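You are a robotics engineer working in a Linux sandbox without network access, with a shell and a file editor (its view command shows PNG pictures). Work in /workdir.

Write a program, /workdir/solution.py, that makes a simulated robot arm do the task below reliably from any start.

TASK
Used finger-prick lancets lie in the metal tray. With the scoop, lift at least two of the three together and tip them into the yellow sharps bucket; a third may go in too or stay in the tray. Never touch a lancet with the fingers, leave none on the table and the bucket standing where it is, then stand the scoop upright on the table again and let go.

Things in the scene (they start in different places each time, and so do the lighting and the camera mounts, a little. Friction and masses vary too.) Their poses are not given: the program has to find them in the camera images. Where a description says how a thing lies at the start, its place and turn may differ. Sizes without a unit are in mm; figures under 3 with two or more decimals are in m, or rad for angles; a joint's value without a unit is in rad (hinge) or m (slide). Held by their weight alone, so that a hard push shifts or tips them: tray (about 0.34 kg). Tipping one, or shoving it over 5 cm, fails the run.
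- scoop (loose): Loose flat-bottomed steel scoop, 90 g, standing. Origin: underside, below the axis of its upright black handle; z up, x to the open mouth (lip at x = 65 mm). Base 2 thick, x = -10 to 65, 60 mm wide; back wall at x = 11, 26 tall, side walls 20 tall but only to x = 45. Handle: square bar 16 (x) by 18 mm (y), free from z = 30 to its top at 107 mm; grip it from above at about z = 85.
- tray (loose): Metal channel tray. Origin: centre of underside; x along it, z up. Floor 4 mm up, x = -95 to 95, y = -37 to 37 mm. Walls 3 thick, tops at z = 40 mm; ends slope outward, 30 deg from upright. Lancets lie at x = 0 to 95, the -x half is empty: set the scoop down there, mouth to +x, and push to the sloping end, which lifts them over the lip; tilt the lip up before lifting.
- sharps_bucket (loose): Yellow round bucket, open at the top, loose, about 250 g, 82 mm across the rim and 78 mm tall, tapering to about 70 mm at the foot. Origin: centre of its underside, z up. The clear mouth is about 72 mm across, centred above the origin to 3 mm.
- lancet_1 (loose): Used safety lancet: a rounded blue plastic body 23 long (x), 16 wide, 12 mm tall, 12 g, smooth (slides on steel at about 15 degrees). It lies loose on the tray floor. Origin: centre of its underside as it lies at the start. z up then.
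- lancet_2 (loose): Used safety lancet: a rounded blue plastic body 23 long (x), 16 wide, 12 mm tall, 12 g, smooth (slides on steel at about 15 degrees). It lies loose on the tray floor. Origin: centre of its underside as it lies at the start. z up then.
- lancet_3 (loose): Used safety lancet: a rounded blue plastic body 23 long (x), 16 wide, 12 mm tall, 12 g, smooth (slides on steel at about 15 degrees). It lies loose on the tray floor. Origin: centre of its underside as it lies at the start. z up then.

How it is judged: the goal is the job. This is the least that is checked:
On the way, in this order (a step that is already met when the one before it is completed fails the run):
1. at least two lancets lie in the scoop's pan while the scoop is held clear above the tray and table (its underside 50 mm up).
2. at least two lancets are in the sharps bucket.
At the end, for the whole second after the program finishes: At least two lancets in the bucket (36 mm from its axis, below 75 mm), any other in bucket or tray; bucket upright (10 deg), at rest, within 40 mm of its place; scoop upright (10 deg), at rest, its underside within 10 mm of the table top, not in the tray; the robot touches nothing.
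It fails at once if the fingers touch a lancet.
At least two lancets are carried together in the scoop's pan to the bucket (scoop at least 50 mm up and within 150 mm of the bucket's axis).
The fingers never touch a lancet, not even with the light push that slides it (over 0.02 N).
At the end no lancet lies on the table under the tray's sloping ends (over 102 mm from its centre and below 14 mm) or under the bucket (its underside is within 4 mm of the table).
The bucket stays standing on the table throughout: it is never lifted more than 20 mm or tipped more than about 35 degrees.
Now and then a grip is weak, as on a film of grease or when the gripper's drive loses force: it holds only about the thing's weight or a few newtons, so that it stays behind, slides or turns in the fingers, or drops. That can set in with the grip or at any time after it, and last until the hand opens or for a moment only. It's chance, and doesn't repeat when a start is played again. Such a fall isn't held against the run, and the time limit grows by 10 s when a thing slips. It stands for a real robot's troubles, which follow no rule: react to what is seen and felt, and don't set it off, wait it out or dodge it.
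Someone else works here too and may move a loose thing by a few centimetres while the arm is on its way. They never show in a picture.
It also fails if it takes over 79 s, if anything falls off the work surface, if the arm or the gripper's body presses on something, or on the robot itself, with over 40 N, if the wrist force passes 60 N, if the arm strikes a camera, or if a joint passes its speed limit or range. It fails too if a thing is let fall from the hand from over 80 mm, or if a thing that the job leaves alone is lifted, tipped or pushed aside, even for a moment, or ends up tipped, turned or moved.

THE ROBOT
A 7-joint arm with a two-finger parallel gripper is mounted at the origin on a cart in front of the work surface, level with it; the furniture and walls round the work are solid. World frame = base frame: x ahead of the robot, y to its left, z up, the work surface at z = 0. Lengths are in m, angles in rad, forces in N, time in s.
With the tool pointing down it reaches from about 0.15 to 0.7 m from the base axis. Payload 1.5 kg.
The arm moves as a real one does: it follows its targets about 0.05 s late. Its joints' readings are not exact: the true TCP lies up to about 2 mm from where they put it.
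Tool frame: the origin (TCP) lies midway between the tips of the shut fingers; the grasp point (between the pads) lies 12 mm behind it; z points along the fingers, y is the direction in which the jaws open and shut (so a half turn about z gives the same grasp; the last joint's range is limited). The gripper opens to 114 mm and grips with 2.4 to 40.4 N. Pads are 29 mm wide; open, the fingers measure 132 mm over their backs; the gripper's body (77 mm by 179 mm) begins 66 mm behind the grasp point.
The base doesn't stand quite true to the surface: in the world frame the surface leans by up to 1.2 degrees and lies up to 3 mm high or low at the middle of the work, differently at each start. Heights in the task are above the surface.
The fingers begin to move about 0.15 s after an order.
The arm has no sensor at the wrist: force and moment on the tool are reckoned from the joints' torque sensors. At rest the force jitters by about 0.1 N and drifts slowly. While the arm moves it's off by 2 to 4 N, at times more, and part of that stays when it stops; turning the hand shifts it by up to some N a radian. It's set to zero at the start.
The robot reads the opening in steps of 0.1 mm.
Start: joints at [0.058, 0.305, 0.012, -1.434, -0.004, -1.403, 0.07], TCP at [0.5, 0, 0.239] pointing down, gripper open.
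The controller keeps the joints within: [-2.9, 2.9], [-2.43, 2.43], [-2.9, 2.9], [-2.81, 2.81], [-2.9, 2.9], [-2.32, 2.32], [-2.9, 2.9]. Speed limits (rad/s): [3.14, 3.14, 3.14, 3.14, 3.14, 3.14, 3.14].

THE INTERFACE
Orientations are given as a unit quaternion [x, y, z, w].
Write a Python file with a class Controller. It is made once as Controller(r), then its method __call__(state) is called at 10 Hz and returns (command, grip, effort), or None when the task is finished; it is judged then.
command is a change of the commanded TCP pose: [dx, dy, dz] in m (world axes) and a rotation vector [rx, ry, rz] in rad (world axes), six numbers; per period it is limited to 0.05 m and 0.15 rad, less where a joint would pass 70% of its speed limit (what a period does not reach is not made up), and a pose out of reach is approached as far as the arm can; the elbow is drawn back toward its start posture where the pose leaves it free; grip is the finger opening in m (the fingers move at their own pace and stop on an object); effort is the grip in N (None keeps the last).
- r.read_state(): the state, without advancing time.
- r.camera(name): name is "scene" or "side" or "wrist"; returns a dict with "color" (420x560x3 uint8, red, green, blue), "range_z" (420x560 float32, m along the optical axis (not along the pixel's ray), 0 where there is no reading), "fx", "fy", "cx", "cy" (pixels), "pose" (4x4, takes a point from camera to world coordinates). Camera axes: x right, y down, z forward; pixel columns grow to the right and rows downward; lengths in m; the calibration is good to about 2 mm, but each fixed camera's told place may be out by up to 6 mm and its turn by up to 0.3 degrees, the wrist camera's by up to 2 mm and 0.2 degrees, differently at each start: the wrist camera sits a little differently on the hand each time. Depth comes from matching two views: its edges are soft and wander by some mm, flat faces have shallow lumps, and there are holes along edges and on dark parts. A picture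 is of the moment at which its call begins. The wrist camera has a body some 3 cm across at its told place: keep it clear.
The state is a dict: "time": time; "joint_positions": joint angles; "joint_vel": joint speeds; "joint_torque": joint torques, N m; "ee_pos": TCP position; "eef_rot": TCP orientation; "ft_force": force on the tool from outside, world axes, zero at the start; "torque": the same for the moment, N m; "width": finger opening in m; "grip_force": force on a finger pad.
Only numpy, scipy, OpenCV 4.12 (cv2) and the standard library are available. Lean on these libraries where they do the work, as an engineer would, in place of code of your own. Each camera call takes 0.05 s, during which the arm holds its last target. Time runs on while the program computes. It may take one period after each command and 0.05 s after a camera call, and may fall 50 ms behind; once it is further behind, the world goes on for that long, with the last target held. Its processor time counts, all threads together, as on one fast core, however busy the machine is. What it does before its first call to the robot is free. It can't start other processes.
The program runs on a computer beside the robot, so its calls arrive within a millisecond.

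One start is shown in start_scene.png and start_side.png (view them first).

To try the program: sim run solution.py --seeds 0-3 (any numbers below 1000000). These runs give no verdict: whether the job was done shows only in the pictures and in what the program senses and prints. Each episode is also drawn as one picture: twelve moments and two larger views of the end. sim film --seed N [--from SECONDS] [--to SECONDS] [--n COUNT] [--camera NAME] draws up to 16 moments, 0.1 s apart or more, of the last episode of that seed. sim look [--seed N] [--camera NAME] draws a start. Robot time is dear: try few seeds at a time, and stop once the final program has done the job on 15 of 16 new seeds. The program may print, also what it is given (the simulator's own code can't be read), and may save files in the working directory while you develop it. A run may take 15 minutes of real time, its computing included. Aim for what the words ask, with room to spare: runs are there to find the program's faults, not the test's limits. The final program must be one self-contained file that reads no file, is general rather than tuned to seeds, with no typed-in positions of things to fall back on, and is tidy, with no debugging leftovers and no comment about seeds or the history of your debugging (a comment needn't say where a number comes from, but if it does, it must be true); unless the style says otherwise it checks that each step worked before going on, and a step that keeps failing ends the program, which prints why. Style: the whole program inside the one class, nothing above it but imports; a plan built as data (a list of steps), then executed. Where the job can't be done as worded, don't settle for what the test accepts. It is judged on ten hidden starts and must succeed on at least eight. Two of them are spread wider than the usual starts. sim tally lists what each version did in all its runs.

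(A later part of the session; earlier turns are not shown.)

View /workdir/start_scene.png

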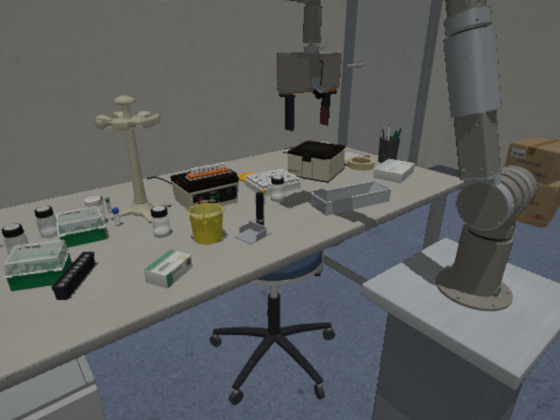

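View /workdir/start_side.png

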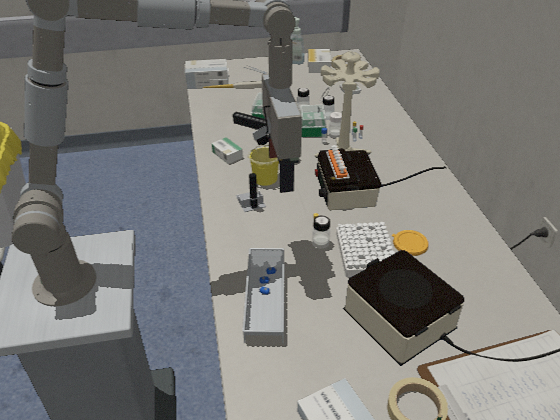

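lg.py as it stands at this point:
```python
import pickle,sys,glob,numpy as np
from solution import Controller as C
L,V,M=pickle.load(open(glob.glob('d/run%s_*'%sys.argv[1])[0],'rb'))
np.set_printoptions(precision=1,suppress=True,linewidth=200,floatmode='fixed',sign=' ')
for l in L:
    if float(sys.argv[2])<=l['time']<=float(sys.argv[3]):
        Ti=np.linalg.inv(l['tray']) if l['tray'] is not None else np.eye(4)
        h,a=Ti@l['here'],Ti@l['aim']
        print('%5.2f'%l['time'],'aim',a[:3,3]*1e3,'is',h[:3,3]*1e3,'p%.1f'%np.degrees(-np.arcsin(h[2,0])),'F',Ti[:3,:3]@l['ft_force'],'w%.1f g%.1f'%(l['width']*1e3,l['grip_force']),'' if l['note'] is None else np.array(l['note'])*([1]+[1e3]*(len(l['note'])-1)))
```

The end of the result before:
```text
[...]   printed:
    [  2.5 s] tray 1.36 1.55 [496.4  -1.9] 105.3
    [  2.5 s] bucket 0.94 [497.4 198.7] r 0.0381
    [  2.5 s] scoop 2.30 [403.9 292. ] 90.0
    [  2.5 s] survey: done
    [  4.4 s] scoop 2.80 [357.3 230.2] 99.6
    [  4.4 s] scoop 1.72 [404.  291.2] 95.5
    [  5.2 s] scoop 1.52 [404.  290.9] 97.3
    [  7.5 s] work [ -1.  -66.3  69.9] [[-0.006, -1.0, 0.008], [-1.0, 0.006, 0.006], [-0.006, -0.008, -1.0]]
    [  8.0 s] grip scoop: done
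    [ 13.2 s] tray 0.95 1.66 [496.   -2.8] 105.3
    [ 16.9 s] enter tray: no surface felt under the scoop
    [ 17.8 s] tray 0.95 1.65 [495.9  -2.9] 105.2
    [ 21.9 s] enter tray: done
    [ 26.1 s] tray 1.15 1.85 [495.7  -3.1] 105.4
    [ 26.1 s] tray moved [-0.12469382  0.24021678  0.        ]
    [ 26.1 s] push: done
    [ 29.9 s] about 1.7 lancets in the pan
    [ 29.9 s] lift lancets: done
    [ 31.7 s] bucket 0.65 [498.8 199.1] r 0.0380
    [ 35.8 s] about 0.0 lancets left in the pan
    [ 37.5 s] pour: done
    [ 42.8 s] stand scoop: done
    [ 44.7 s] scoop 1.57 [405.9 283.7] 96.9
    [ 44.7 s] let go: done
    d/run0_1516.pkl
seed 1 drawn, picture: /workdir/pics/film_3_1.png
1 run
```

View /workdir/pics/film_3_1.png

```bash
cd /workdir; python3 lg.py 0 5 30; cat > vw.py <<'E'
import pickle,sys,glob,numpy as np,cv2
L,V,M=pickle.load(open(glob.glob('d/run%s_*'%sys.argv[1])[0],'rb'))
if len(sys.argv)>2: V=[v for v in V if float(sys.argv[2])<=v[0]<=float(sys.argv[3])]
I=[cv2.putText(v['color'][...,::-1].copy(),'%.1f'%t,(10,400),0,1,(0,255,255),2) for t,v in V][:16]
while len(I)%4: I.append(I[0]*0)
cv2.imwrite('m.png',np.vstack([np.hstack(I[k:k+4]) for k in range(0,len(I),4)]))
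E
python3 vw.py 0
```

View /workdir/m.png

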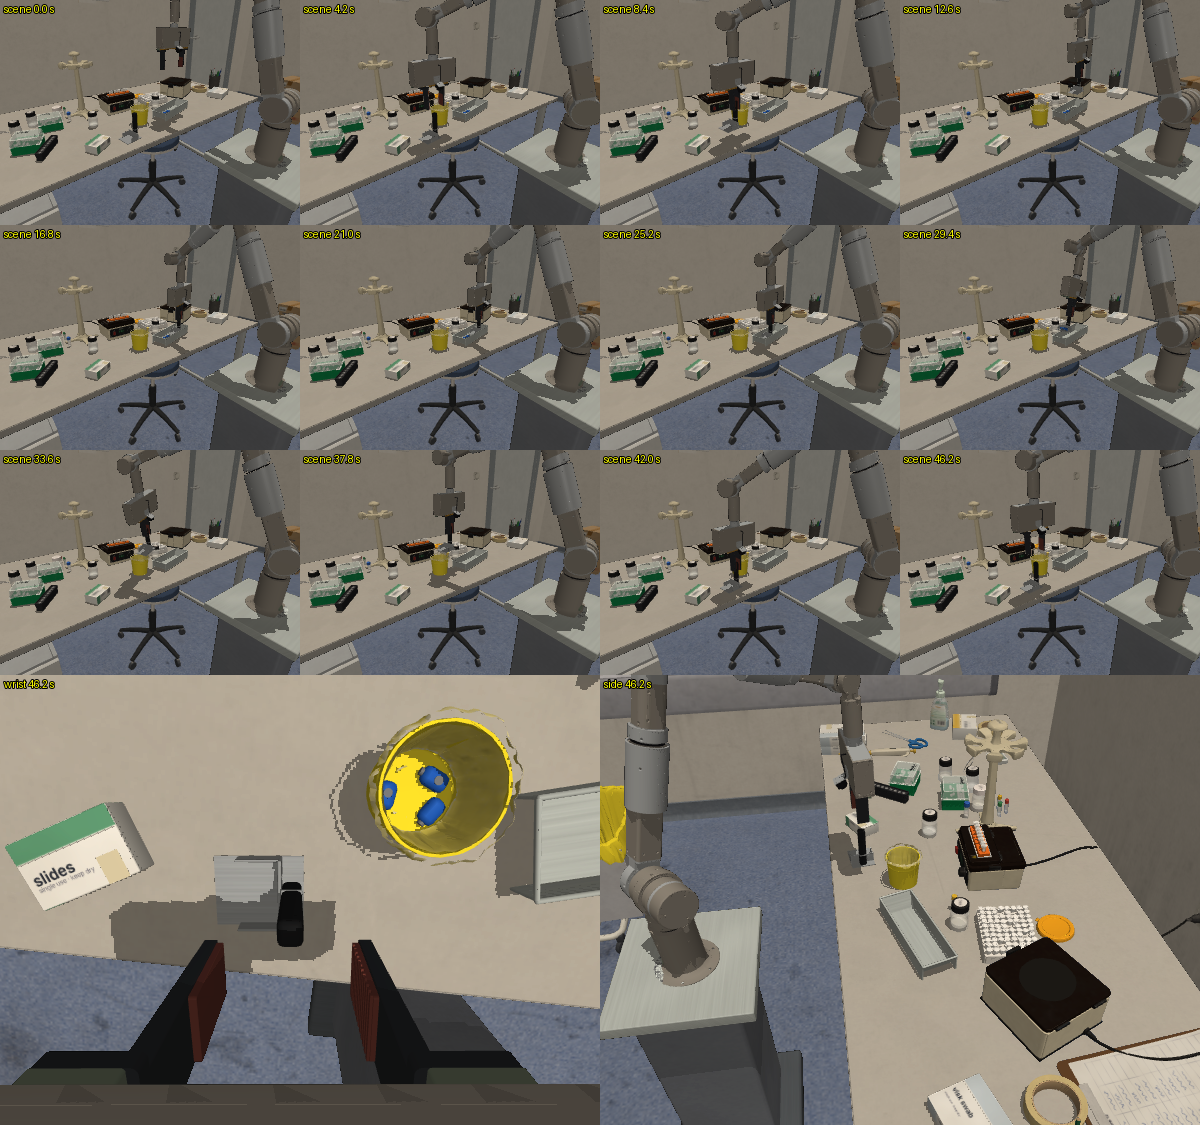

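```text
 5.00 aim [ 307.0   11.7  127.0] is [ 303.7   11.2  129.5] p-0.5 F [-0.4 -0.3  0.0] w60.0 g0.0 
 5.10 aim [ 307.0   11.7  127.0] is [ 303.7   11.4  129.5] p-0.5 F [ 1.0 -1.7  0.9] w60.0 g0.0 
 5.20 aim [ 307.1   11.7  125.6] is [ 303.3   11.7  129.5] p-0.5 F [ 1.6 -1.9  1.6] w60.0 g0.0 
 5.42 aim [ 307.0   11.7  121.4] is [ 303.3   11.4  129.5] p-0.6 F [ 1.1 -0.9  1.5] w60.0 g0.0 
 5.53 aim [ 307.0   11.7  114.9] is [ 303.5   11.1  127.0] p-0.6 F [ 1.3 -1.5  0.9] w60.0 g0.0 
 5.62 aim [ 307.0   11.7  106.6] is [ 303.4   11.5  121.2] p-0.6 F [ 0.9  0.4  0.8] w60.0 g0.0 
 5.72 aim [ 306.9   11.7   97.5] is [ 303.3   11.7  113.3] p-0.5 F [ 1.2 -1.4  1.3] w60.0 g0.0 
 5.83 aim [ 306.9   11.7   88.4] is [ 303.2   11.9  104.3] p-0.5 F [ 1.0 -1.1 -0.2] w60.0 g0.0 
 5.92 aim [ 306.9   11.7   80.2] is [ 303.2   12.0   95.0] p-0.5 F [ 2.4 -0.5  0.3] w60.0 g0.0 
 6.03 aim [ 306.8   11.7   73.6] is [ 303.1   12.1   86.2] p-0.4 F [-0.3 -2.0  0.4] w60.0 g0.0 
 6.12 aim [ 306.8   11.7   69.4] is [ 303.1   12.1   78.9] p-0.4 F [ 1.4 -0.5 -0.0] w60.0 g0.0 
 6.22 aim [ 306.8   11.7   68.0] is [ 303.0   12.1   73.6] p-0.4 F [ 1.6 -0.4  0.2] w60.0 g0.0 
 6.33 aim [ 306.8   11.7   68.0] is [ 303.0   12.1   70.9] p-0.4 F [ 2.1 -0.0 -0.2] w60.0 g0.0 
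 6.42 aim [ 306.8   11.7   68.0] is [ 303.0   12.0   70.4] p-0.5 F [ 1.5  0.2  0.3] w60.0 g0.0 
 6.53 aim [ 306.8   11.7   68.0] is [ 302.9   12.2   70.4] p-0.4 F [ 0.5 -1.0  0.2] w60.0 g0.0 
 6.62 aim [ 306.8   11.7   68.0] is [ 302.8   12.4   70.2] p-0.4 F [ 0.9 -1.7  0.4] w60.0 g0.0 
 6.72 aim [ 306.8   11.7   68.0] is [ 302.7   12.7   70.0] p-0.4 F [ 1.1 -1.5  0.4] w60.0 g0.0 
 6.83 aim [ 306.8   11.7   68.0] is [ 302.6   12.9   69.9] p-0.4 F [ 1.6 -1.7  0.6] w57.5 g0.0 
 6.92 aim [ 306.8   11.7   68.0] is [ 302.5   13.2   69.7] p-0.3 F [ 1.4 -2.5  0.2] w47.7 g0.0 
 7.03 aim [ 306.8   11.7   68.0] is [ 302.6   13.0   69.8] p-0.4 F [ 0.6 -2.5  0.7] w36.6 g0.0 
 7.12 aim [ 306.8   11.7   68.0] is [ 302.8   12.5   70.1] p-0.4 F [ 0.1 -0.9  0.5] w25.4 g0.0 
 7.22 aim [ 306.8   11.7   68.0] is [ 303.2   12.2   70.3] p-0.5 F [-0.1 -0.7 -0.7] w15.8 g39.8 
 7.33 aim [ 306.8   11.7   68.0] is [ 302.9   12.2   70.3] p-0.4 F [ 0.7 -0.1 -0.2] w15.8 g39.8 
 7.42 aim [ 306.8   11.7   68.0] is [ 302.9   12.2   70.3] p-0.4 F [ 0.5  0.1 -0.3] w15.8 g39.8 
 7.53 aim [ 372.6    3.5    1.0] is [ 368.2    3.2    0.0] p0.0 F [ 0.8  0.3 -0.4] w15.8 g39.8 
 7.67 aim [ 372.6    3.5    8.1] is [ 368.0    3.8    0.6] p0.1 F [ 0.3 -1.2 -0.7] w15.8 g39.8 
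 7.78 aim [ 372.6    3.5   15.1] is [ 367.7    4.5    3.6] p0.2 F [ 1.0 -1.3 -1.3] w15.8 g39.8 
 7.88 aim [ 372.6    3.5   18.1] is [ 367.8    4.0   11.4] p0.2 F [ 0.5 -1.8 -2.0] w15.8 g39.8 [3651.0   -0.1    0.0]
 8.03 aim [ 372.6    3.5   22.2] is [ 368.3    3.0   17.8] p0.0 F [ 0.1 -1.4 -1.5] w15.8 g39.8 [ 3640.0     0.0     0.1]
 8.18 aim [ 372.6    3.5   33.6] is [ 367.6    4.7   21.4] p0.1 F [ 0.4 -1.9 -1.0] w15.8 g39.8 
 8.28 aim [ 372.6    3.5   50.1] is [ 367.7    4.7   29.3] p0.1 F [-0.7 -0.4 -1.6] w15.8 g39.8 
 8.38 aim [ 372.6    3.5   68.4] is [ 367.9    4.0   44.0] p0.1 F [ 1.0 -1.5 -1.1] w15.8 g39.8 [3638.0   -0.1    0.0]
 8.53 aim [ 372.6    3.5   84.9] is [ 368.5    2.7   61.4] p-0.0 F [ 1.6 -1.6 -3.7] w15.8 g39.8 
 8.62 aim [ 372.6    3.5   96.3] is [ 368.3    3.6   79.2] p0.0 F [ 2.0 -1.0  0.3] w15.8 g39.8 
 8.72 aim [ 372.6    3.5  100.4] is [ 369.5    1.1   94.2] p-0.2 F [ 1.4 -1.6 -2.4] w15.8 g39.8 [3650.0   -0.1    0.1]
 8.88 aim [ 371.6    3.5  100.4] is [ 368.5    4.1  100.7] p0.0 F [ 1.1 -0.4 -1.2] w15.8 g39.8 
 8.97 aim [ 368.6    3.5  100.4] is [ 368.5    3.6  102.5] p0.0 F [ 2.0 -0.8 -2.0] w15.8 g39.8 
 9.07 aim [ 363.7    3.4  100.4] is [ 367.9    2.0  102.9] p-0.1 F [ 0.0 -0.9 -2.1] w15.8 g39.8 
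 9.18 aim [ 356.9    3.4  100.4] is [ 363.8    0.7  104.0] p-0.1 F [ 1.2 -1.2 -1.0] w15.8 g39.8 [3651.0   -0.1    0.1]
 9.32 aim [ 348.3    3.3  100.4] is [ 356.4    0.6  103.9] p-0.0 F [ 2.4 -1.4 -0.5] w15.8 g39.8 
 9.43 aim [ 337.9    3.2  100.4] is [ 349.4    2.2  103.3] p0.1 F [ 0.2 -0.6 -1.8] w15.8 g39.8 
 9.53 aim [ 326.0    3.1  100.4] is [ 338.8    2.2  103.0] p0.2 F [ 2.7 -0.8 -1.3] w15.8 g39.8 [3646.0   -0.1    0.0]
 9.68 aim [ 312.5    3.0  100.3] is [ 325.5    3.4  102.7] p0.4 F [ 2.5 -1.8 -2.1] w15.8 g39.8 
 9.78 aim [ 297.6    2.8  100.3] is [ 316.4    3.5  102.6] p0.4 F [ 1.5  1.2 -1.4] w15.8 g39.8 
 9.88 aim [ 281.5    2.7  100.3] is [ 301.6    1.5  102.8] p0.4 F [ 2.6 -0.1 -1.9] w15.8 g39.8 [3641.0   -0.1    0.0]
10.03 aim [ 264.4    2.5  100.3] is [ 283.6    3.1  102.6] p0.7 F [ 2.3 -0.7 -0.3] w15.8 g39.8 
10.12 aim [ 246.4    2.4  100.3] is [ 271.2    2.6  102.6] p0.7 F [ 0.3 -1.1 -0.0] w15.8 g39.8 
10.22 aim [ 227.7    2.2  100.2] is [ 252.2    1.6  102.7] p0.9 F [ 1.8  0.0 -2.4] w15.8 g39.8 [3651.0   -0.0    0.1]
10.38 aim [ 208.6    2.0  100.2] is [ 231.5    3.1  102.8] p1.1 F [ 2.3 -0.3 -0.4] w15.8 g39.8 
10.47 aim [ 189.1    1.8  100.2] is [ 217.1    2.1  102.5] p1.2 F [ 1.5 -2.0 -1.0] w15.8 g39.8 
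10.57 aim [ 169.5    1.7  100.2] is [ 195.5    1.1  102.8] p1.3 F [ 1.0 -2.3 -2.2] w15.8 g39.8 [3647.0   -0.0    0.1]
10.72 aim [ 150.0    1.5  100.2] is [ 175.8    3.8  102.9] p1.3 F [ 3.7 -2.4 -1.8] w15.8 g39.8 
10.82 aim [ 130.8    1.3  100.1] is [ 159.3    3.5  103.1] p1.7 F [ 1.4 -2.4 -0.4] w15.8 g39.8 
10.93 aim [ 112.2    1.1  100.1] is [ 137.1    3.0  103.3] p1.8 F [ 0.2 -0.5 -2.7] w15.8 g39.8 [3642.0   -0.1    0.0]
11.07 aim [  94.2    1.0  100.1] is [ 120.0    3.8  103.4] p1.7 F [ 5.2 -1.7 -1.7] w15.8 g39.8 
11.18 aim [  77.0    0.8  100.1] is [ 102.8    0.9  103.2] p2.2 F [ 0.8 -1.6  0.2] w15.8 g39.8 
11.28 aim [  61.0    0.7  100.1] is [  82.5    2.7  103.1] p2.3 F [-0.3 -0.6 -0.8] w15.8 g39.8 [3643.0   -0.0    0.0]
11.43 aim [  46.1    0.5  100.1] is [  67.6    2.1  103.1] p2.3 F [ 1.8 -0.4 -2.0] w15.8 g39.8 
11.53 aim [  32.6    0.4  100.0] is [ 52.8  -1.1 102.9] p2.6 F [-0.5 -1.7 -0.9] w15.8 g39.8 
11.62 aim [  20.6    0.3  100.0] is [ 35.9  -0.1 102.8] p2.8 F [-0.5 -1.5 -1.5] w15.8 g39.8 [ 3644.0     0.0     0.1]
11.78 aim [  10.3    0.2  100.0] is [  26.0    1.0  102.6] p2.8 F [ 0.9  1.4 -2.0] w15.8 g39.8 
11.88 aim [   1.7    0.1  100.0] is [ 12.5  -2.3 102.6] p3.0 F [ 1.5 -2.3 -1.8] w15.8 g39.8 
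11.97 aim [ -5.1   0.1 100.0] is [ -0.8   0.1 102.4] p3.2 F [-0.1 -1.0 -0.2] w15.8 g39.8 [3647.0   -0.1    0.1]
12.12 aim [-10.0   0.0 100.0] is [ -5.7   0.4 102.2] p3.1 F [ 1.1 -1.4 -1.3] w15.8 g39.8 
12.22 aim [-13.0   0.0 100.0] is [ -9.8  -0.8 102.2] p3.2 F [ 3.3  0.0  0.2] w15.8 g39.8 
12.32 aim [-14.0   0.0 100.0] is [-16.3  -0.2 102.2] p3.2 F [ 0.4 -1.1 -1.2] w15.8 g39.8 [3645.0   -0.0    0.1]
12.47 aim [-14.0   0.0  93.4] is [-18.5  -0.3 102.2] p3.3 F [ 1.7 -1.9 -0.2] w15.8 g39.8 
12.57 aim [-14.0   0.0  77.5] is [-18.3  -3.2 100.6] p3.4 F [ 2.7 -0.8  0.5] w15.8 g39.8 
12.68 aim [-14.0   0.0  61.6] is [-18.5  -6.6  89.8] p3.5 F [ 1.4 -2.4  0.5] w15.8 g39.8 
12.78 aim [-14.0   0.0  55.0] is [-17.1  -2.7  73.0] p3.3 F [ 1.2 -0.5 -1.2] w15.8 g39.8 [ 3645.0     0.0     0.0]
12.93 aim [-14.0   0.0  55.0] is [-18.0  -2.6  61.5] p3.4 F [ 1.5 -1.4 -0.1] w15.8 g39.8 
13.03 aim [-14.0   0.0  55.0] is [-18.3  -2.4  57.7] p3.3 F [ 0.4 -1.1  0.1] w15.8 g39.8 
13.12 aim [-14.0   0.0  55.0] is [-18.3  -1.0  57.2] p3.3 F [ 0.7 -1.5 -1.5] w15.8 g39.8 
13.22 aim [-14.0  -0.0  55.0] is [-17.5  -1.3  56.7] p3.4 F [ 1.5 -0.8 -0.6] w15.8 g39.8 
13.49 aim [-14.0  -0.0  53.8] is [-17.4  -1.1  56.3] p3.4 F [ 1.8 -2.0  0.5] w15.8 g39.8 
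13.59 aim [-14.0  -0.0  50.5] is [-17.6  -0.6  55.8] p3.3 F [ 0.3 -1.6 -1.0] w15.8 g39.8 
13.69 aim [-14.0  -0.0  45.3] is [-18.0  -0.9  54.4] p3.3 F [ 2.2 -1.8 -0.9] w15.8 g39.8 
13.79 aim [-14.0  -0.0  38.8] is [-18.3  -1.2  51.4] p3.3 F [ 1.4 -2.5 -1.7] w15.8 g39.8 [3645.0   -0.1    0.1]
13.94 aim [-14.0  -0.0  31.5] is [-18.6  -1.8  45.5] p3.4 F [ 0.5 -1.6 -0.3] w15.8 g39.8 
14.04 aim [-14.0   0.0  24.2] is [-18.1  -1.0  37.9] p3.3 F [ 0.8 -2.0 -0.2] w15.8 g39.8 
14.14 aim [-14.0   0.0  17.7] is [-18.1  -0.6  30.1] p3.3 F [ 1.3 -1.9 -0.2] w15.8 g39.8 [3644.0   -0.0    0.1]
14.29 aim [-14.0  -0.0  12.5] is [-18.7  -1.4  23.2] p3.3 F [ 1.5 -0.2  0.1] w15.8 g39.8 
14.39 aim [-14.0   0.0   9.2] is [-18.4  -1.6  17.1] p3.3 F [ 0.1 -0.2 -0.6] w15.8 g39.8 
14.49 aim [-14.0  -0.0   8.0] is [-17.8   0.4  12.6] p3.2 F [ 1.8 -0.8 -0.7] w15.8 g39.8 [3648.0   -0.0    0.0]
14.64 aim [-14.0  -0.0   8.0] is [-18.2  -0.4  10.7] p3.3 F [ 2.2 -1.8  0.3] w15.8 g39.8 
14.74 aim [-14.0  -0.0   8.0] is [-18.1  -0.4  10.2] p3.3 F [ 1.2 -1.9  0.0] w15.8 g39.8 
14.84 aim [-14.0  -0.0   8.0] is [-18.2  -0.6  10.2] p3.3 F [ 1.6 -1.9 -0.3] w15.8 g39.8 
14.94 aim [-14.0  -0.0   7.6] is [-18.1  -0.5  10.0] p3.3 F [ 2.1 -1.1 -0.2] w15.8 g39.8 
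15.04 aim [-14.0  -0.0   7.2] is [-18.2  -0.6   9.8] p3.3 F [ 1.3 -1.0 -0.7] w15.8 g39.8 
15.14 aim [-14.0  -0.0   6.8] is [-18.1  -0.6   9.6] p3.3 F [ 0.3 -0.6  0.2] w15.8 g39.8 
15.24 aim [-14.0  -0.0   6.4] is [-18.2  -0.7   9.3] p3.3 F [ 0.9 -1.1 -1.0] w15.8 g39.8 
15.34 aim [-14.0  -0.0   6.0] is [-18.2  -0.7   9.0] p3.3 F [ 0.7 -1.0 -1.2] w15.8 g39.8 
15.44 aim [-14.0  -0.0   5.6] is [-18.2  -0.8   8.8] p3.3 F [ 0.7 -1.7 -0.5] w15.8 g39.8 
15.54 aim [-14.0  -0.0   5.2] is [-18.2  -0.7   8.2] p3.3 F [ 0.7 -1.3 -1.5] w15.8 g39.8 
15.64 aim [-14.0  -0.0   4.8] is [-18.2  -0.7   7.7] p3.3 F [ 0.3 -0.3 -1.8] w15.8 g39.8 
15.74 aim [-14.0  -0.0   4.4] is [-18.2  -0.7   7.3] p3.3 F [ 1.5 -0.2 -1.3] w15.8 g39.8 
15.84 aim [-14.0  -0.0   4.0] is [-18.2  -0.6   6.8] p3.3 F [ 1.5  0.0 -1.8] w15.8 g39.8 
15.94 aim [-14.0  -0.0   3.6] is [-18.2  -0.6   6.4] p3.3 F [ 1.6  0.2 -1.3] w15.8 g39.8 
16.04 aim [-14.0  -0.0   3.2] is [-18.1  -0.6   6.0] p3.3 F [ 1.3  1.1 -0.5] w15.8 g39.8 
16.14 aim [-14.0  -0.0   2.8] is [-18.1  -0.6   5.6] p3.3 F [ 0.2  0.2 -0.6] w15.8 g39.8 
16.24 aim [-14.0  -0.0   2.4] is [-18.2  -0.6   5.2] p3.3 F [ 1.0  0.2  0.0] w15.8 g39.8 
16.34 aim [-14.0  -0.0   2.0] is [-18.2  -0.6   4.8] p3.3 F [ 0.9 -0.3 -0.3] w15.8 g39.8 
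16.44 aim [-14.0  -0.0   1.6] is [-18.2  -0.6   4.4] p3.3 F [ 0.8 -0.2 -0.1] w15.8 g39.8 
16.54 aim [-14.0  -0.0   1.2] is [-18.2  -0.6   4.0] p3.3 F [ 1.5 -0.4 -0.1] w15.8 g39.8 
16.64 aim [-14.0  -0.0   0.8] is [-18.2  -0.7   3.8] p3.3 F [ 1.8 -0.4  0.9] w15.8 g39.8 
16.74 aim [-14.0  -0.0   0.4] is [-18.3  -0.7   3.6] p3.3 F [ 1.5 -0.0  2.3] w15.8 g39.8 
16.84 aim [-14.0  -0.0  -0.0] is [-18.3  -0.8   3.5] p3.3 F [ 1.6 -0.2  3.2] w15.8 g39.9 
16.94 aim [-14.0  -0.0   5.3] is [-18.4  -0.9   3.4] p3.3 F [ 1.5 -0.3  4.2] w15.8 g39.9 
17.04 aim [-14.0  -0.0  19.0] is [-18.4  -0.7   3.5] p3.3 F [ 1.1 -1.8  4.2] w15.8 g39.9 
17.14 aim [-14.0  -0.0  36.0] is [-17.0   3.5   8.9] p3.0 F [ 1.8 -1.3 -2.3] w15.8 g39.8 
17.24 aim [-14.0  -0.0  49.7] is [-17.6   4.0  24.2] p3.0 F [ 0.5 -0.8 -1.6] w15.8 g39.8 [3646.0   -0.0   -0.0]
17.39 aim [-14.0  -0.0  55.0] is [-18.3   1.5  40.6] p3.1 F [ 1.0 -1.2 -1.5] w15.8 g39.8 
17.49 aim [-14.0  -0.0  55.0] is [-17.7   1.4  52.1] p3.2 F [ 0.8 -1.1 -1.0] w15.8 g39.8 
17.59 aim [-14.0  -0.0  55.0] is [-17.9  -1.0  55.8] p3.3 F [ 1.6 -2.2 -0.9] w15.8 g39.8 
17.69 aim [-14.0  -0.0  55.0] is [-16.8   0.9  56.0] p3.2 F [ 1.4 -1.2 -2.5] w15.8 g39.8 
17.79 aim [-14.0   0.0  55.0] is [-17.2  -0.0  56.3] p3.2 F [ 2.8 -2.1 -0.2] w15.8 g39.8 
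18.05 aim [-14.0   0.0  53.8] is [-17.8  -0.1  57.1] p3.2 F [ 1.7 -0.6 -1.7] w15.8 g39.8 
18.15 aim [-14.0   0.0  50.5] is [-18.3  -0.8  57.1] p3.3 F [ 0.3 -1.2 -0.5] w15.8 g39.8 
18.25 aim [-14.0   0.0  45.3] is [-19.1  -3.1  57.0] p3.4 F [ 1.0 -2.5 -0.8] w15.8 g39.8 
18.35 aim [-14.0   0.0  38.8] is [-19.2  -3.5  54.2] p3.5 F [ 2.0 -1.0  0.6] w15.8 g39.8 [3645.0   -0.0    0.0]
18.50 aim [-14.0   0.0  31.5] is [-19.1  -3.0  47.1] p3.4 F [ 1.6 -1.2  0.1] w15.8 g39.8 
18.60 aim [-14.0   0.0  24.2] is [-18.4  -1.4  38.8] p3.3 F [ 1.0 -1.2 -0.1] w15.8 g39.8 
18.70 aim [-14.0   0.0  17.7] is [-18.3  -1.1  30.5] p3.3 F [ 1.9 -1.7 -0.5] w15.8 g39.8 [3646.0   -0.0    0.1]
18.85 aim [-14.0   0.0  12.5] is [-18.7  -1.7  23.3] p3.3 F [-0.0 -2.1  0.1] w15.8 g39.8 
18.95 aim [-14.0   0.0   9.2] is [-18.6  -1.9  17.1] p3.3 F [-0.5 -1.8 -1.2] w15.8 g39.8 
19.05 aim [-14.0   0.0   8.0] is [-17.8   0.5  12.6] p3.2 F [ 0.7 -1.0 -2.1] w15.8 g39.8 [3643.0   -0.0    0.0]
19.20 aim [-14.0   0.0   8.0] is [-18.2  -0.3  10.7] p3.3 F [ 0.9 -1.3  0.1] w15.8 g39.8 
19.30 aim [-14.0   0.0   8.0] is [-18.2  -0.4  10.2] p3.3 F [ 0.5 -2.2 -1.1] w15.8 g39.8 
19.40 aim [-14.0   0.0   8.0] is [-18.4  -0.5  10.2] p3.3 F [ 0.0 -3.0 -1.2] w15.8 g39.8 
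19.50 aim [-14.0   0.0   7.6] is [-18.4  -0.5  10.2] p3.3 F [-0.3 -2.4 -0.9] w15.8 g39.8 
19.60 aim [-14.0   0.0   7.2] is [-18.5  -0.6  10.1] p3.3 F [-0.1 -2.2 -0.9] w15.8 g39.8 
19.70 aim [-14.0   0.0   6.8] is [-18.5  -0.6   9.8] p3.3 F [ 0.1 -0.6 -0.6] w15.8 g39.8 
19.80 aim [-14.0   0.0   6.4] is [-18.5  -0.5   9.3] p3.3 F [-0.1 -1.0 -1.3] w15.8 g39.8 
19.90 aim [-14.0   0.0   6.0] is [-18.5  -0.5   8.9] p3.3 F [-0.3 -1.0 -1.4] w15.8 g39.8 
20.00 aim [-14.0   0.0   5.6] is [-18.5  -0.5   8.5] p3.3 F [ 0.1 -1.2 -1.3] w15.8 g39.8 
20.10 aim [-14.0   0.0   5.2] is [-18.5  -0.5   8.1] p3.3 F [ 0.5 -0.6 -1.7] w15.8 g39.8 
20.20 aim [-14.0   0.0   4.8] is [-18.2  -0.6   7.6] p3.3 F [ 0.9 -0.8 -0.6] w15.8 g39.8 
20.30 aim [-14.0   0.0   4.4] is [-18.1  -0.6   7.2] p3.3 F [ 0.5 -0.6 -1.9] w15.8 g39.8 
20.40 aim [-14.0   0.0   4.0] is [-18.1  -0.7   6.8] p3.3 F [ 1.2 -1.3 -2.0] w15.8 g39.8 
20.50 aim [-14.0   0.0   3.6] is [-18.0  -0.7   6.4] p3.3 F [ 0.3 -1.3 -1.6] w15.8 g39.8 
20.60 aim [-14.0   0.0   3.2] is [-17.9  -0.7   6.0] p3.3 F [-0.4 -1.4 -0.4] w15.8 g39.8 
20.70 aim [-14.0   0.0   2.8] is [-17.9  -0.7   5.6] p3.3 F [-0.7 -0.9  0.6] w15.8 g39.8 
20.80 aim [-14.0   0.0   2.4] is [-17.9  -0.7   5.2] p3.3 F [-0.9 -0.6  0.6] w15.8 g39.8 
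20.90 aim [-14.0   0.0   2.0] is [-17.8  -0.8   4.8] p3.3 F [-0.6 -0.7 -1.0] w15.8 g39.8 
21.00 aim [-14.0   0.0   1.6] is [-17.8  -0.8   4.4] p3.3 F [ 0.2 -1.5 -0.5] w15.8 g39.8 
21.10 aim [-14.0   0.0   1.2] is [-17.8  -0.8   4.0] p3.3 F [-0.6 -1.3 -0.6] w15.8 g39.8 
21.20 aim [-14.0   0.0   0.8] is [-17.9  -0.8   3.8] p3.3 F [-0.6 -2.4 -0.5] w15.8 g39.8 
21.30 aim [-14.0   0.0   0.4] is [-18.0  -0.9   3.6] p3.3 F [ 0.4 -2.0  1.0] w15.8 g39.8 
21.40 aim [-14.0   0.0  -0.0] is [-18.1  -1.0   3.5] p3.3 F [ 0.3 -1.4  2.7] w15.8 g39.9 
21.50 aim [-14.0   0.0   0.4] is [-18.1  -1.0   3.4] p3.3 F [ 1.5 -1.0  4.6] w15.8 g39.9 
21.60 aim [-14.0   0.0   0.4] is [-18.2  -1.1   3.3] p3.3 F [ 0.9 -2.2  5.0] w15.8 g39.9 
21.70 aim [-14.0   0.0   0.4] is [-18.2  -1.1   3.3] p3.3 F [ 1.1 -0.9  5.0] w15.8 g39.9 
21.80 aim [-14.0   0.0   0.4] is [-18.3  -1.1   3.3] p3.3 F [ 1.3 -1.7  5.3] w15.8 g39.9 
21.90 aim [-13.8   0.0   0.4] is [-18.3  -1.1   3.3] p3.3 F [ 1.5 -1.1  6.1] w15.8 g39.9 
22.00 aim [-13.1   0.0   0.4] is [-18.3  -1.1   3.2] p3.3 F [ 1.2 -0.8  5.6] w15.8 g39.9 
22.10 aim [-11.9   0.0   0.4] is [-18.4  -1.1   3.2] p3.3 F [ 1.3 -1.2  6.7] w15.8 g40.0 
22.20 aim [-10.4   0.0   0.4] is [-18.5  -1.1   3.1] p3.3 F [ 0.5 -1.2  7.5] w15.8 g40.0 [3652.0   -0.4   -0.3]
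22.35 aim [-8.3  0.0  0.4] is [-18.7  -1.1   3.0] p3.3 F [ 0.9 -1.9 10.2] w15.9 g40.0 
22.45 aim [-5.9  0.0  0.4] is [-18.7  -1.1   2.8] p3.5 F [-0.4 -0.9 12.5] w15.9 g40.1 
22.55 aim [-3.1  0.0  0.4] is [-18.7  -1.1   2.9] p3.7 F [-0.4 -1.5 12.8] w15.9 g40.1 [3644.0   -0.7   -0.4]
22.70 aim [ 0.1  0.0  0.4] is [-18.2  -1.1   2.9] p3.9 F [-0.3 -2.3 11.9] w15.9 g40.0 
22.80 aim [ 3.6  0.0  0.4] is [-17.8  -1.2   2.9] p4.1 F [-1.7 -2.0 12.3] w15.8 g40.0 
22.90 aim [ 7.5  0.0  0.4] is [-13.8  -1.4   2.9] p4.1 F [-1.2 -2.5 12.6] w15.9 g40.0 [3645.0   -0.6   -0.4]
23.05 aim [ 11.6   0.0   0.4] is [-10.5  -1.3   2.9] p4.1 F [-0.2 -0.6 12.7] w15.8 g40.0 
23.15 aim [ 15.9   0.0   0.4] is [-6.1 -1.6  2.9] p4.1 F [-1.0 -2.2 11.4] w15.9 g40.0 
23.25 aim [ 20.5   0.0   0.4] is [-2.1 -1.7  2.9] p4.1 F [-2.5 -2.2 11.8] w15.8 g40.0 [3642.0   -0.6   -0.4]
23.40 aim [ 25.2   0.0   0.4] is [ 2.9 -1.6  2.9] p4.0 F [-1.7 -1.9 10.9] w15.8 g40.0 
23.50 aim [ 30.1   0.0   0.4] is [ 7.0 -1.9  2.9] p4.1 F [-0.1 -1.9 12.0] w15.9 g40.0 
23.60 aim [ 35.0   0.0   0.4] is [11.6 -1.9  2.9] p4.1 F [-1.6 -1.8 11.4] w15.8 g40.0 [3642.0   -0.5   -0.3]
23.75 aim [ 40.0   0.0   0.4] is [17.0 -1.8  2.8] p4.0 F [-1.5 -1.8 11.2] w15.8 g40.0 
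23.85 aim [ 45.0   0.0   0.4] is [21.8 -1.9  2.8] p4.0 F [-2.2 -2.5 12.1] w15.8 g40.0 
23.95 aim [ 49.9   0.0   0.4] is [26.7 -1.9  2.8] p4.0 F [-1.0 -2.5 11.1] w15.8 g40.0 [3645.0   -0.6   -0.4]
24.10 aim [ 54.8   0.0   0.4] is [32.2 -1.8  2.8] p4.0 F [-2.4 -0.3 10.9] w15.8 g40.0 
24.20 aim [ 59.5   0.0   0.4] is [36.8 -2.0  2.8] p4.0 F [-1.2 -2.3 10.4] w15.8 g40.0 
24.30 aim [ 64.1   0.0   0.4] is [41.5 -1.9  2.8] p4.0 F [-1.6 -1.0 10.8] w15.8 g40.0 [3641.0   -0.5   -0.3]
24.45 aim [ 68.4   0.0   0.4] is [46.6 -1.8  2.8] p4.0 F [-1.5 -1.3 11.3] w15.8 g40.0 
24.55 aim [ 72.5   0.0   0.4] is [50.9 -1.9  2.7] p4.0 F [-2.0 -2.5 10.9] w15.8 g40.0 
24.65 aim [ 76.4   0.0   0.4] is [54.9 -1.8  2.7] p4.0 F [-1.5 -2.5 11.4] w15.8 g40.0 [3645.0   -0.6   -0.4]
24.80 aim [ 79.9   0.0   0.4] is [59.2 -1.6  2.7] p4.0 F [-1.6 -1.3 11.3] w15.8 g40.0 
24.90 aim [ 83.1   0.0   0.4] is [63.0 -1.6  2.7] p4.0 F [-1.3 -2.9 11.6] w15.8 g40.0 
25.00 aim [ 85.9   0.0   0.4] is [66.0 -1.5  2.7] p4.0 F [-1.4 -2.6 11.2] w15.8 g40.0 [3640.0   -0.6   -0.4]
25.15 aim [ 88.3   0.0   0.4] is [68.8 -1.4  2.7] p4.0 F [-1.8 -2.6 11.8] w15.8 g40.0 
25.25 aim [ 90.4   0.0   0.4] is [72.1 -1.4  2.6] p4.0 F [ 0.3 -2.0 11.4] w15.8 g40.0 
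25.35 aim [ 91.9   0.0   0.4] is [74.2 -1.4  2.6] p4.0 F [-0.8 -2.1 10.5] w15.8 g40.0 [3324.0   -0.6   -0.4]
25.50 aim [ 93.1   0.0   0.4] is [75.7 -1.4  2.7] p4.0 F [-2.1 -1.7 10.9] w15.8 g40.0 
25.60 aim [ 93.8   0.0   0.4] is [77.6 -1.5  2.6] p4.0 F [-1.3 -2.2 11.6] w15.8 g40.0 
25.70 aim [ 94.0   0.0   0.4] is [78.7 -1.5  2.6] p4.0 F [-0.4 -4.0 11.4] w15.8 g40.0 [3046.0   -0.5   -0.4]
25.85 aim [ 94.0   0.0   0.4] is [79.3 -1.5  2.6] p4.0 F [-1.2 -2.9 11.3] w15.8 g40.0 
25.95 aim [ 94.0   0.0   0.4] is [79.8 -1.6  2.6] p4.0 F [-0.7 -2.9 11.3] w15.8 g40.0 
26.05 aim [94.3 -0.6  1.0] is [79.9 -2.1  2.9] p3.9 F [-1.6 -2.9 11.1] w15.8 g40.0 
26.34 aim [94.7 -0.6  1.7] is [80.3 -2.1  3.0] p3.8 F [-1.2 -2.9  9.9] w15.8 g40.0 
26.44 aim [95.3 -0.5  2.8] is [81.7 -2.1  3.0] p3.4 F [-1.5 -1.6 11.3] w15.8 g40.0 
26.54 aim [96.2 -0.5  4.4] is [82.3 -2.0  3.2] p2.6 F [-2.6 -2.2  7.0] w15.8 g39.9 [2851.0   -0.4   -0.3]
26.69 aim [97.3 -0.5  6.3] is [86.9 -0.7  3.7] p1.2 F [-0.1 -1.5  3.0] w15.8 g39.8 
26.79 aim [98.6 -0.4  8.5] is [ 95.2   1.9   5.0] p-0.8 F [ 3.2 -2.0  0.3] w15.8 g39.8 
26.89 aim [100.0  -0.4  10.9] is [ 95.1   1.9   7.1] p-2.3 F [ 1.5 -2.1 -0.2] w15.8 g39.8 [1890.0   -0.0    0.0]
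27.04 aim [101.5  -0.3  13.5] is [ 94.1   2.0   9.6] p-4.3 F [-0.5 -1.8  1.3] w15.8 g39.8 
27.14 aim [103.1  -0.3  16.2] is [ 98.4   1.1  12.5] p-6.4 F [-1.0 -0.5  0.1] w15.8 g39.8 
27.24 aim [104.7  -0.2  18.9] is [ 99.0   0.6  15.3] p-8.6 F [ 1.6 -1.3  0.8] w15.8 g39.8 [1186.0   -0.1   -0.0]
27.39 aim [106.2  -0.2  21.5] is [ 96.0   0.1  17.8] p-10.5 F [ 0.7 -0.8 -0.5] w15.8 g39.8 
27.49 aim [107.6  -0.1  24.0] is [100.9  -1.0  20.8] p-12.9 F [-0.5 -1.0  1.4] w15.8 g39.8 
27.59 aim [108.9  -0.1  26.2] is [101.2  -1.1  23.4] p-14.8 F [-0.4 -1.1  2.5] w15.8 g39.8 [1299.0   -0.1    0.1]
27.74 aim [110.0  -0.1  28.1] is [ 100.4    0.2   25.9] p-16.8 F [ 0.6 -0.0  1.0] w15.8 g39.8 
27.84 aim [110.9  -0.0  29.6] is [105.4  -0.4  28.4] p-18.8 F [ 0.2 -1.5  0.3] w15.8 g39.8 
27.94 aim [111.5  -0.0  30.8] is [106.4  -0.7  30.3] p-20.3 F [ 1.0 -1.1  0.1] w15.8 g39.8 [1667.0   -0.1    0.1]
28.09 aim [111.9  -0.0  31.5] is [ 105.3    0.4   31.6] p-21.3 F [-0.4 -2.4 -0.3] w15.8 g39.8 
28.19 aim [ 112.1    0.0   31.7] is [106.5  -0.4  32.6] p-22.1 F [ 0.2 -2.3 -1.2] w15.8 g39.8 
28.29 aim [ 112.1    0.0   31.7] is [106.8  -0.4  33.1] p-22.5 F [-0.8 -2.3 -1.2] w15.8 g39.8 [1674.0   -0.1   -0.0]
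28.44 aim [ 112.1    0.0   31.7] is [107.4  -0.3  33.3] p-22.7 F [-1.0 -1.0 -1.3] w15.8 g39.8 
28.54 aim [ 112.1    0.0   31.7] is [108.3  -0.5  33.4] p-22.7 F [-0.3 -0.6 -2.7] w15.8 g39.8 
28.64 aim [ 111.6    0.0   33.0] is [109.7  -0.3  33.6] p-22.8 F [ 0.4 -0.9 -2.7] w15.8 g39.8 
28.74 aim [ 110.3    0.0   36.8] is [110.5  -0.4  33.6] p-22.8 F [ 0.2 -1.6 -3.6] w15.8 g39.8 
28.84 aim [ 108.3    0.0   42.5] is [ 108.2    0.9   34.2] p-22.1 F [ 1.4 -0.8 -4.1] w15.8 g39.8 
28.94 aim [ 105.9    0.0   49.6] is [ 103.6    1.0   39.2] p-20.7 F [ 0.3 -1.8 -3.3] w15.8 g39.8 [1682.0   -0.0    0.0]
29.09 aim [ 103.3    0.0   57.1] is [ 104.4    0.1   47.1] p-19.2 F [ 1.2 -1.4 -5.1] w15.8 g39.8 
29.19 aim [ 100.8    0.0   64.2] is [102.0  -0.7  55.3] p-17.2 F [-1.5 -1.9 -1.7] w15.8 g39.8 
29.29 aim [ 98.8   0.0  69.9] is [99.5 -0.8 63.4] p-15.3 F [ 1.5  0.3 -2.1] w15.8 g39.8 [1694.0   -0.0    0.0]
29.44 aim [ 97.5   0.0  73.7] is [99.3 -1.3 69.7] p-13.9 F [ 1.2 -1.2 -3.9] w15.8 g39.8 
29.54 aim [ 97.1   0.0  75.0] is [94.6 -1.4 74.4] p-12.5 F [ 0.4 -3.3 -2.1] w15.8 g39.8 
29.64 aim [ 97.1   0.0  75.0] is [93.5 -0.7 77.1] p-11.9 F [-0.0 -1.4 -1.1] w15.8 g39.8 [1817.0   -0.2    0.1]
29.79 aim [ 97.1   0.0  75.0] is [95.0 -1.1 77.8] p-11.9 F [ 0.7 -0.5 -2.7] w15.8 g39.8 
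29.89 aim [97.1 -0.0 80.6] is [93.5 -0.4 76.9] p-11.6 F [ 0.7 -1.8 -2.7] w15.8 g39.8
```

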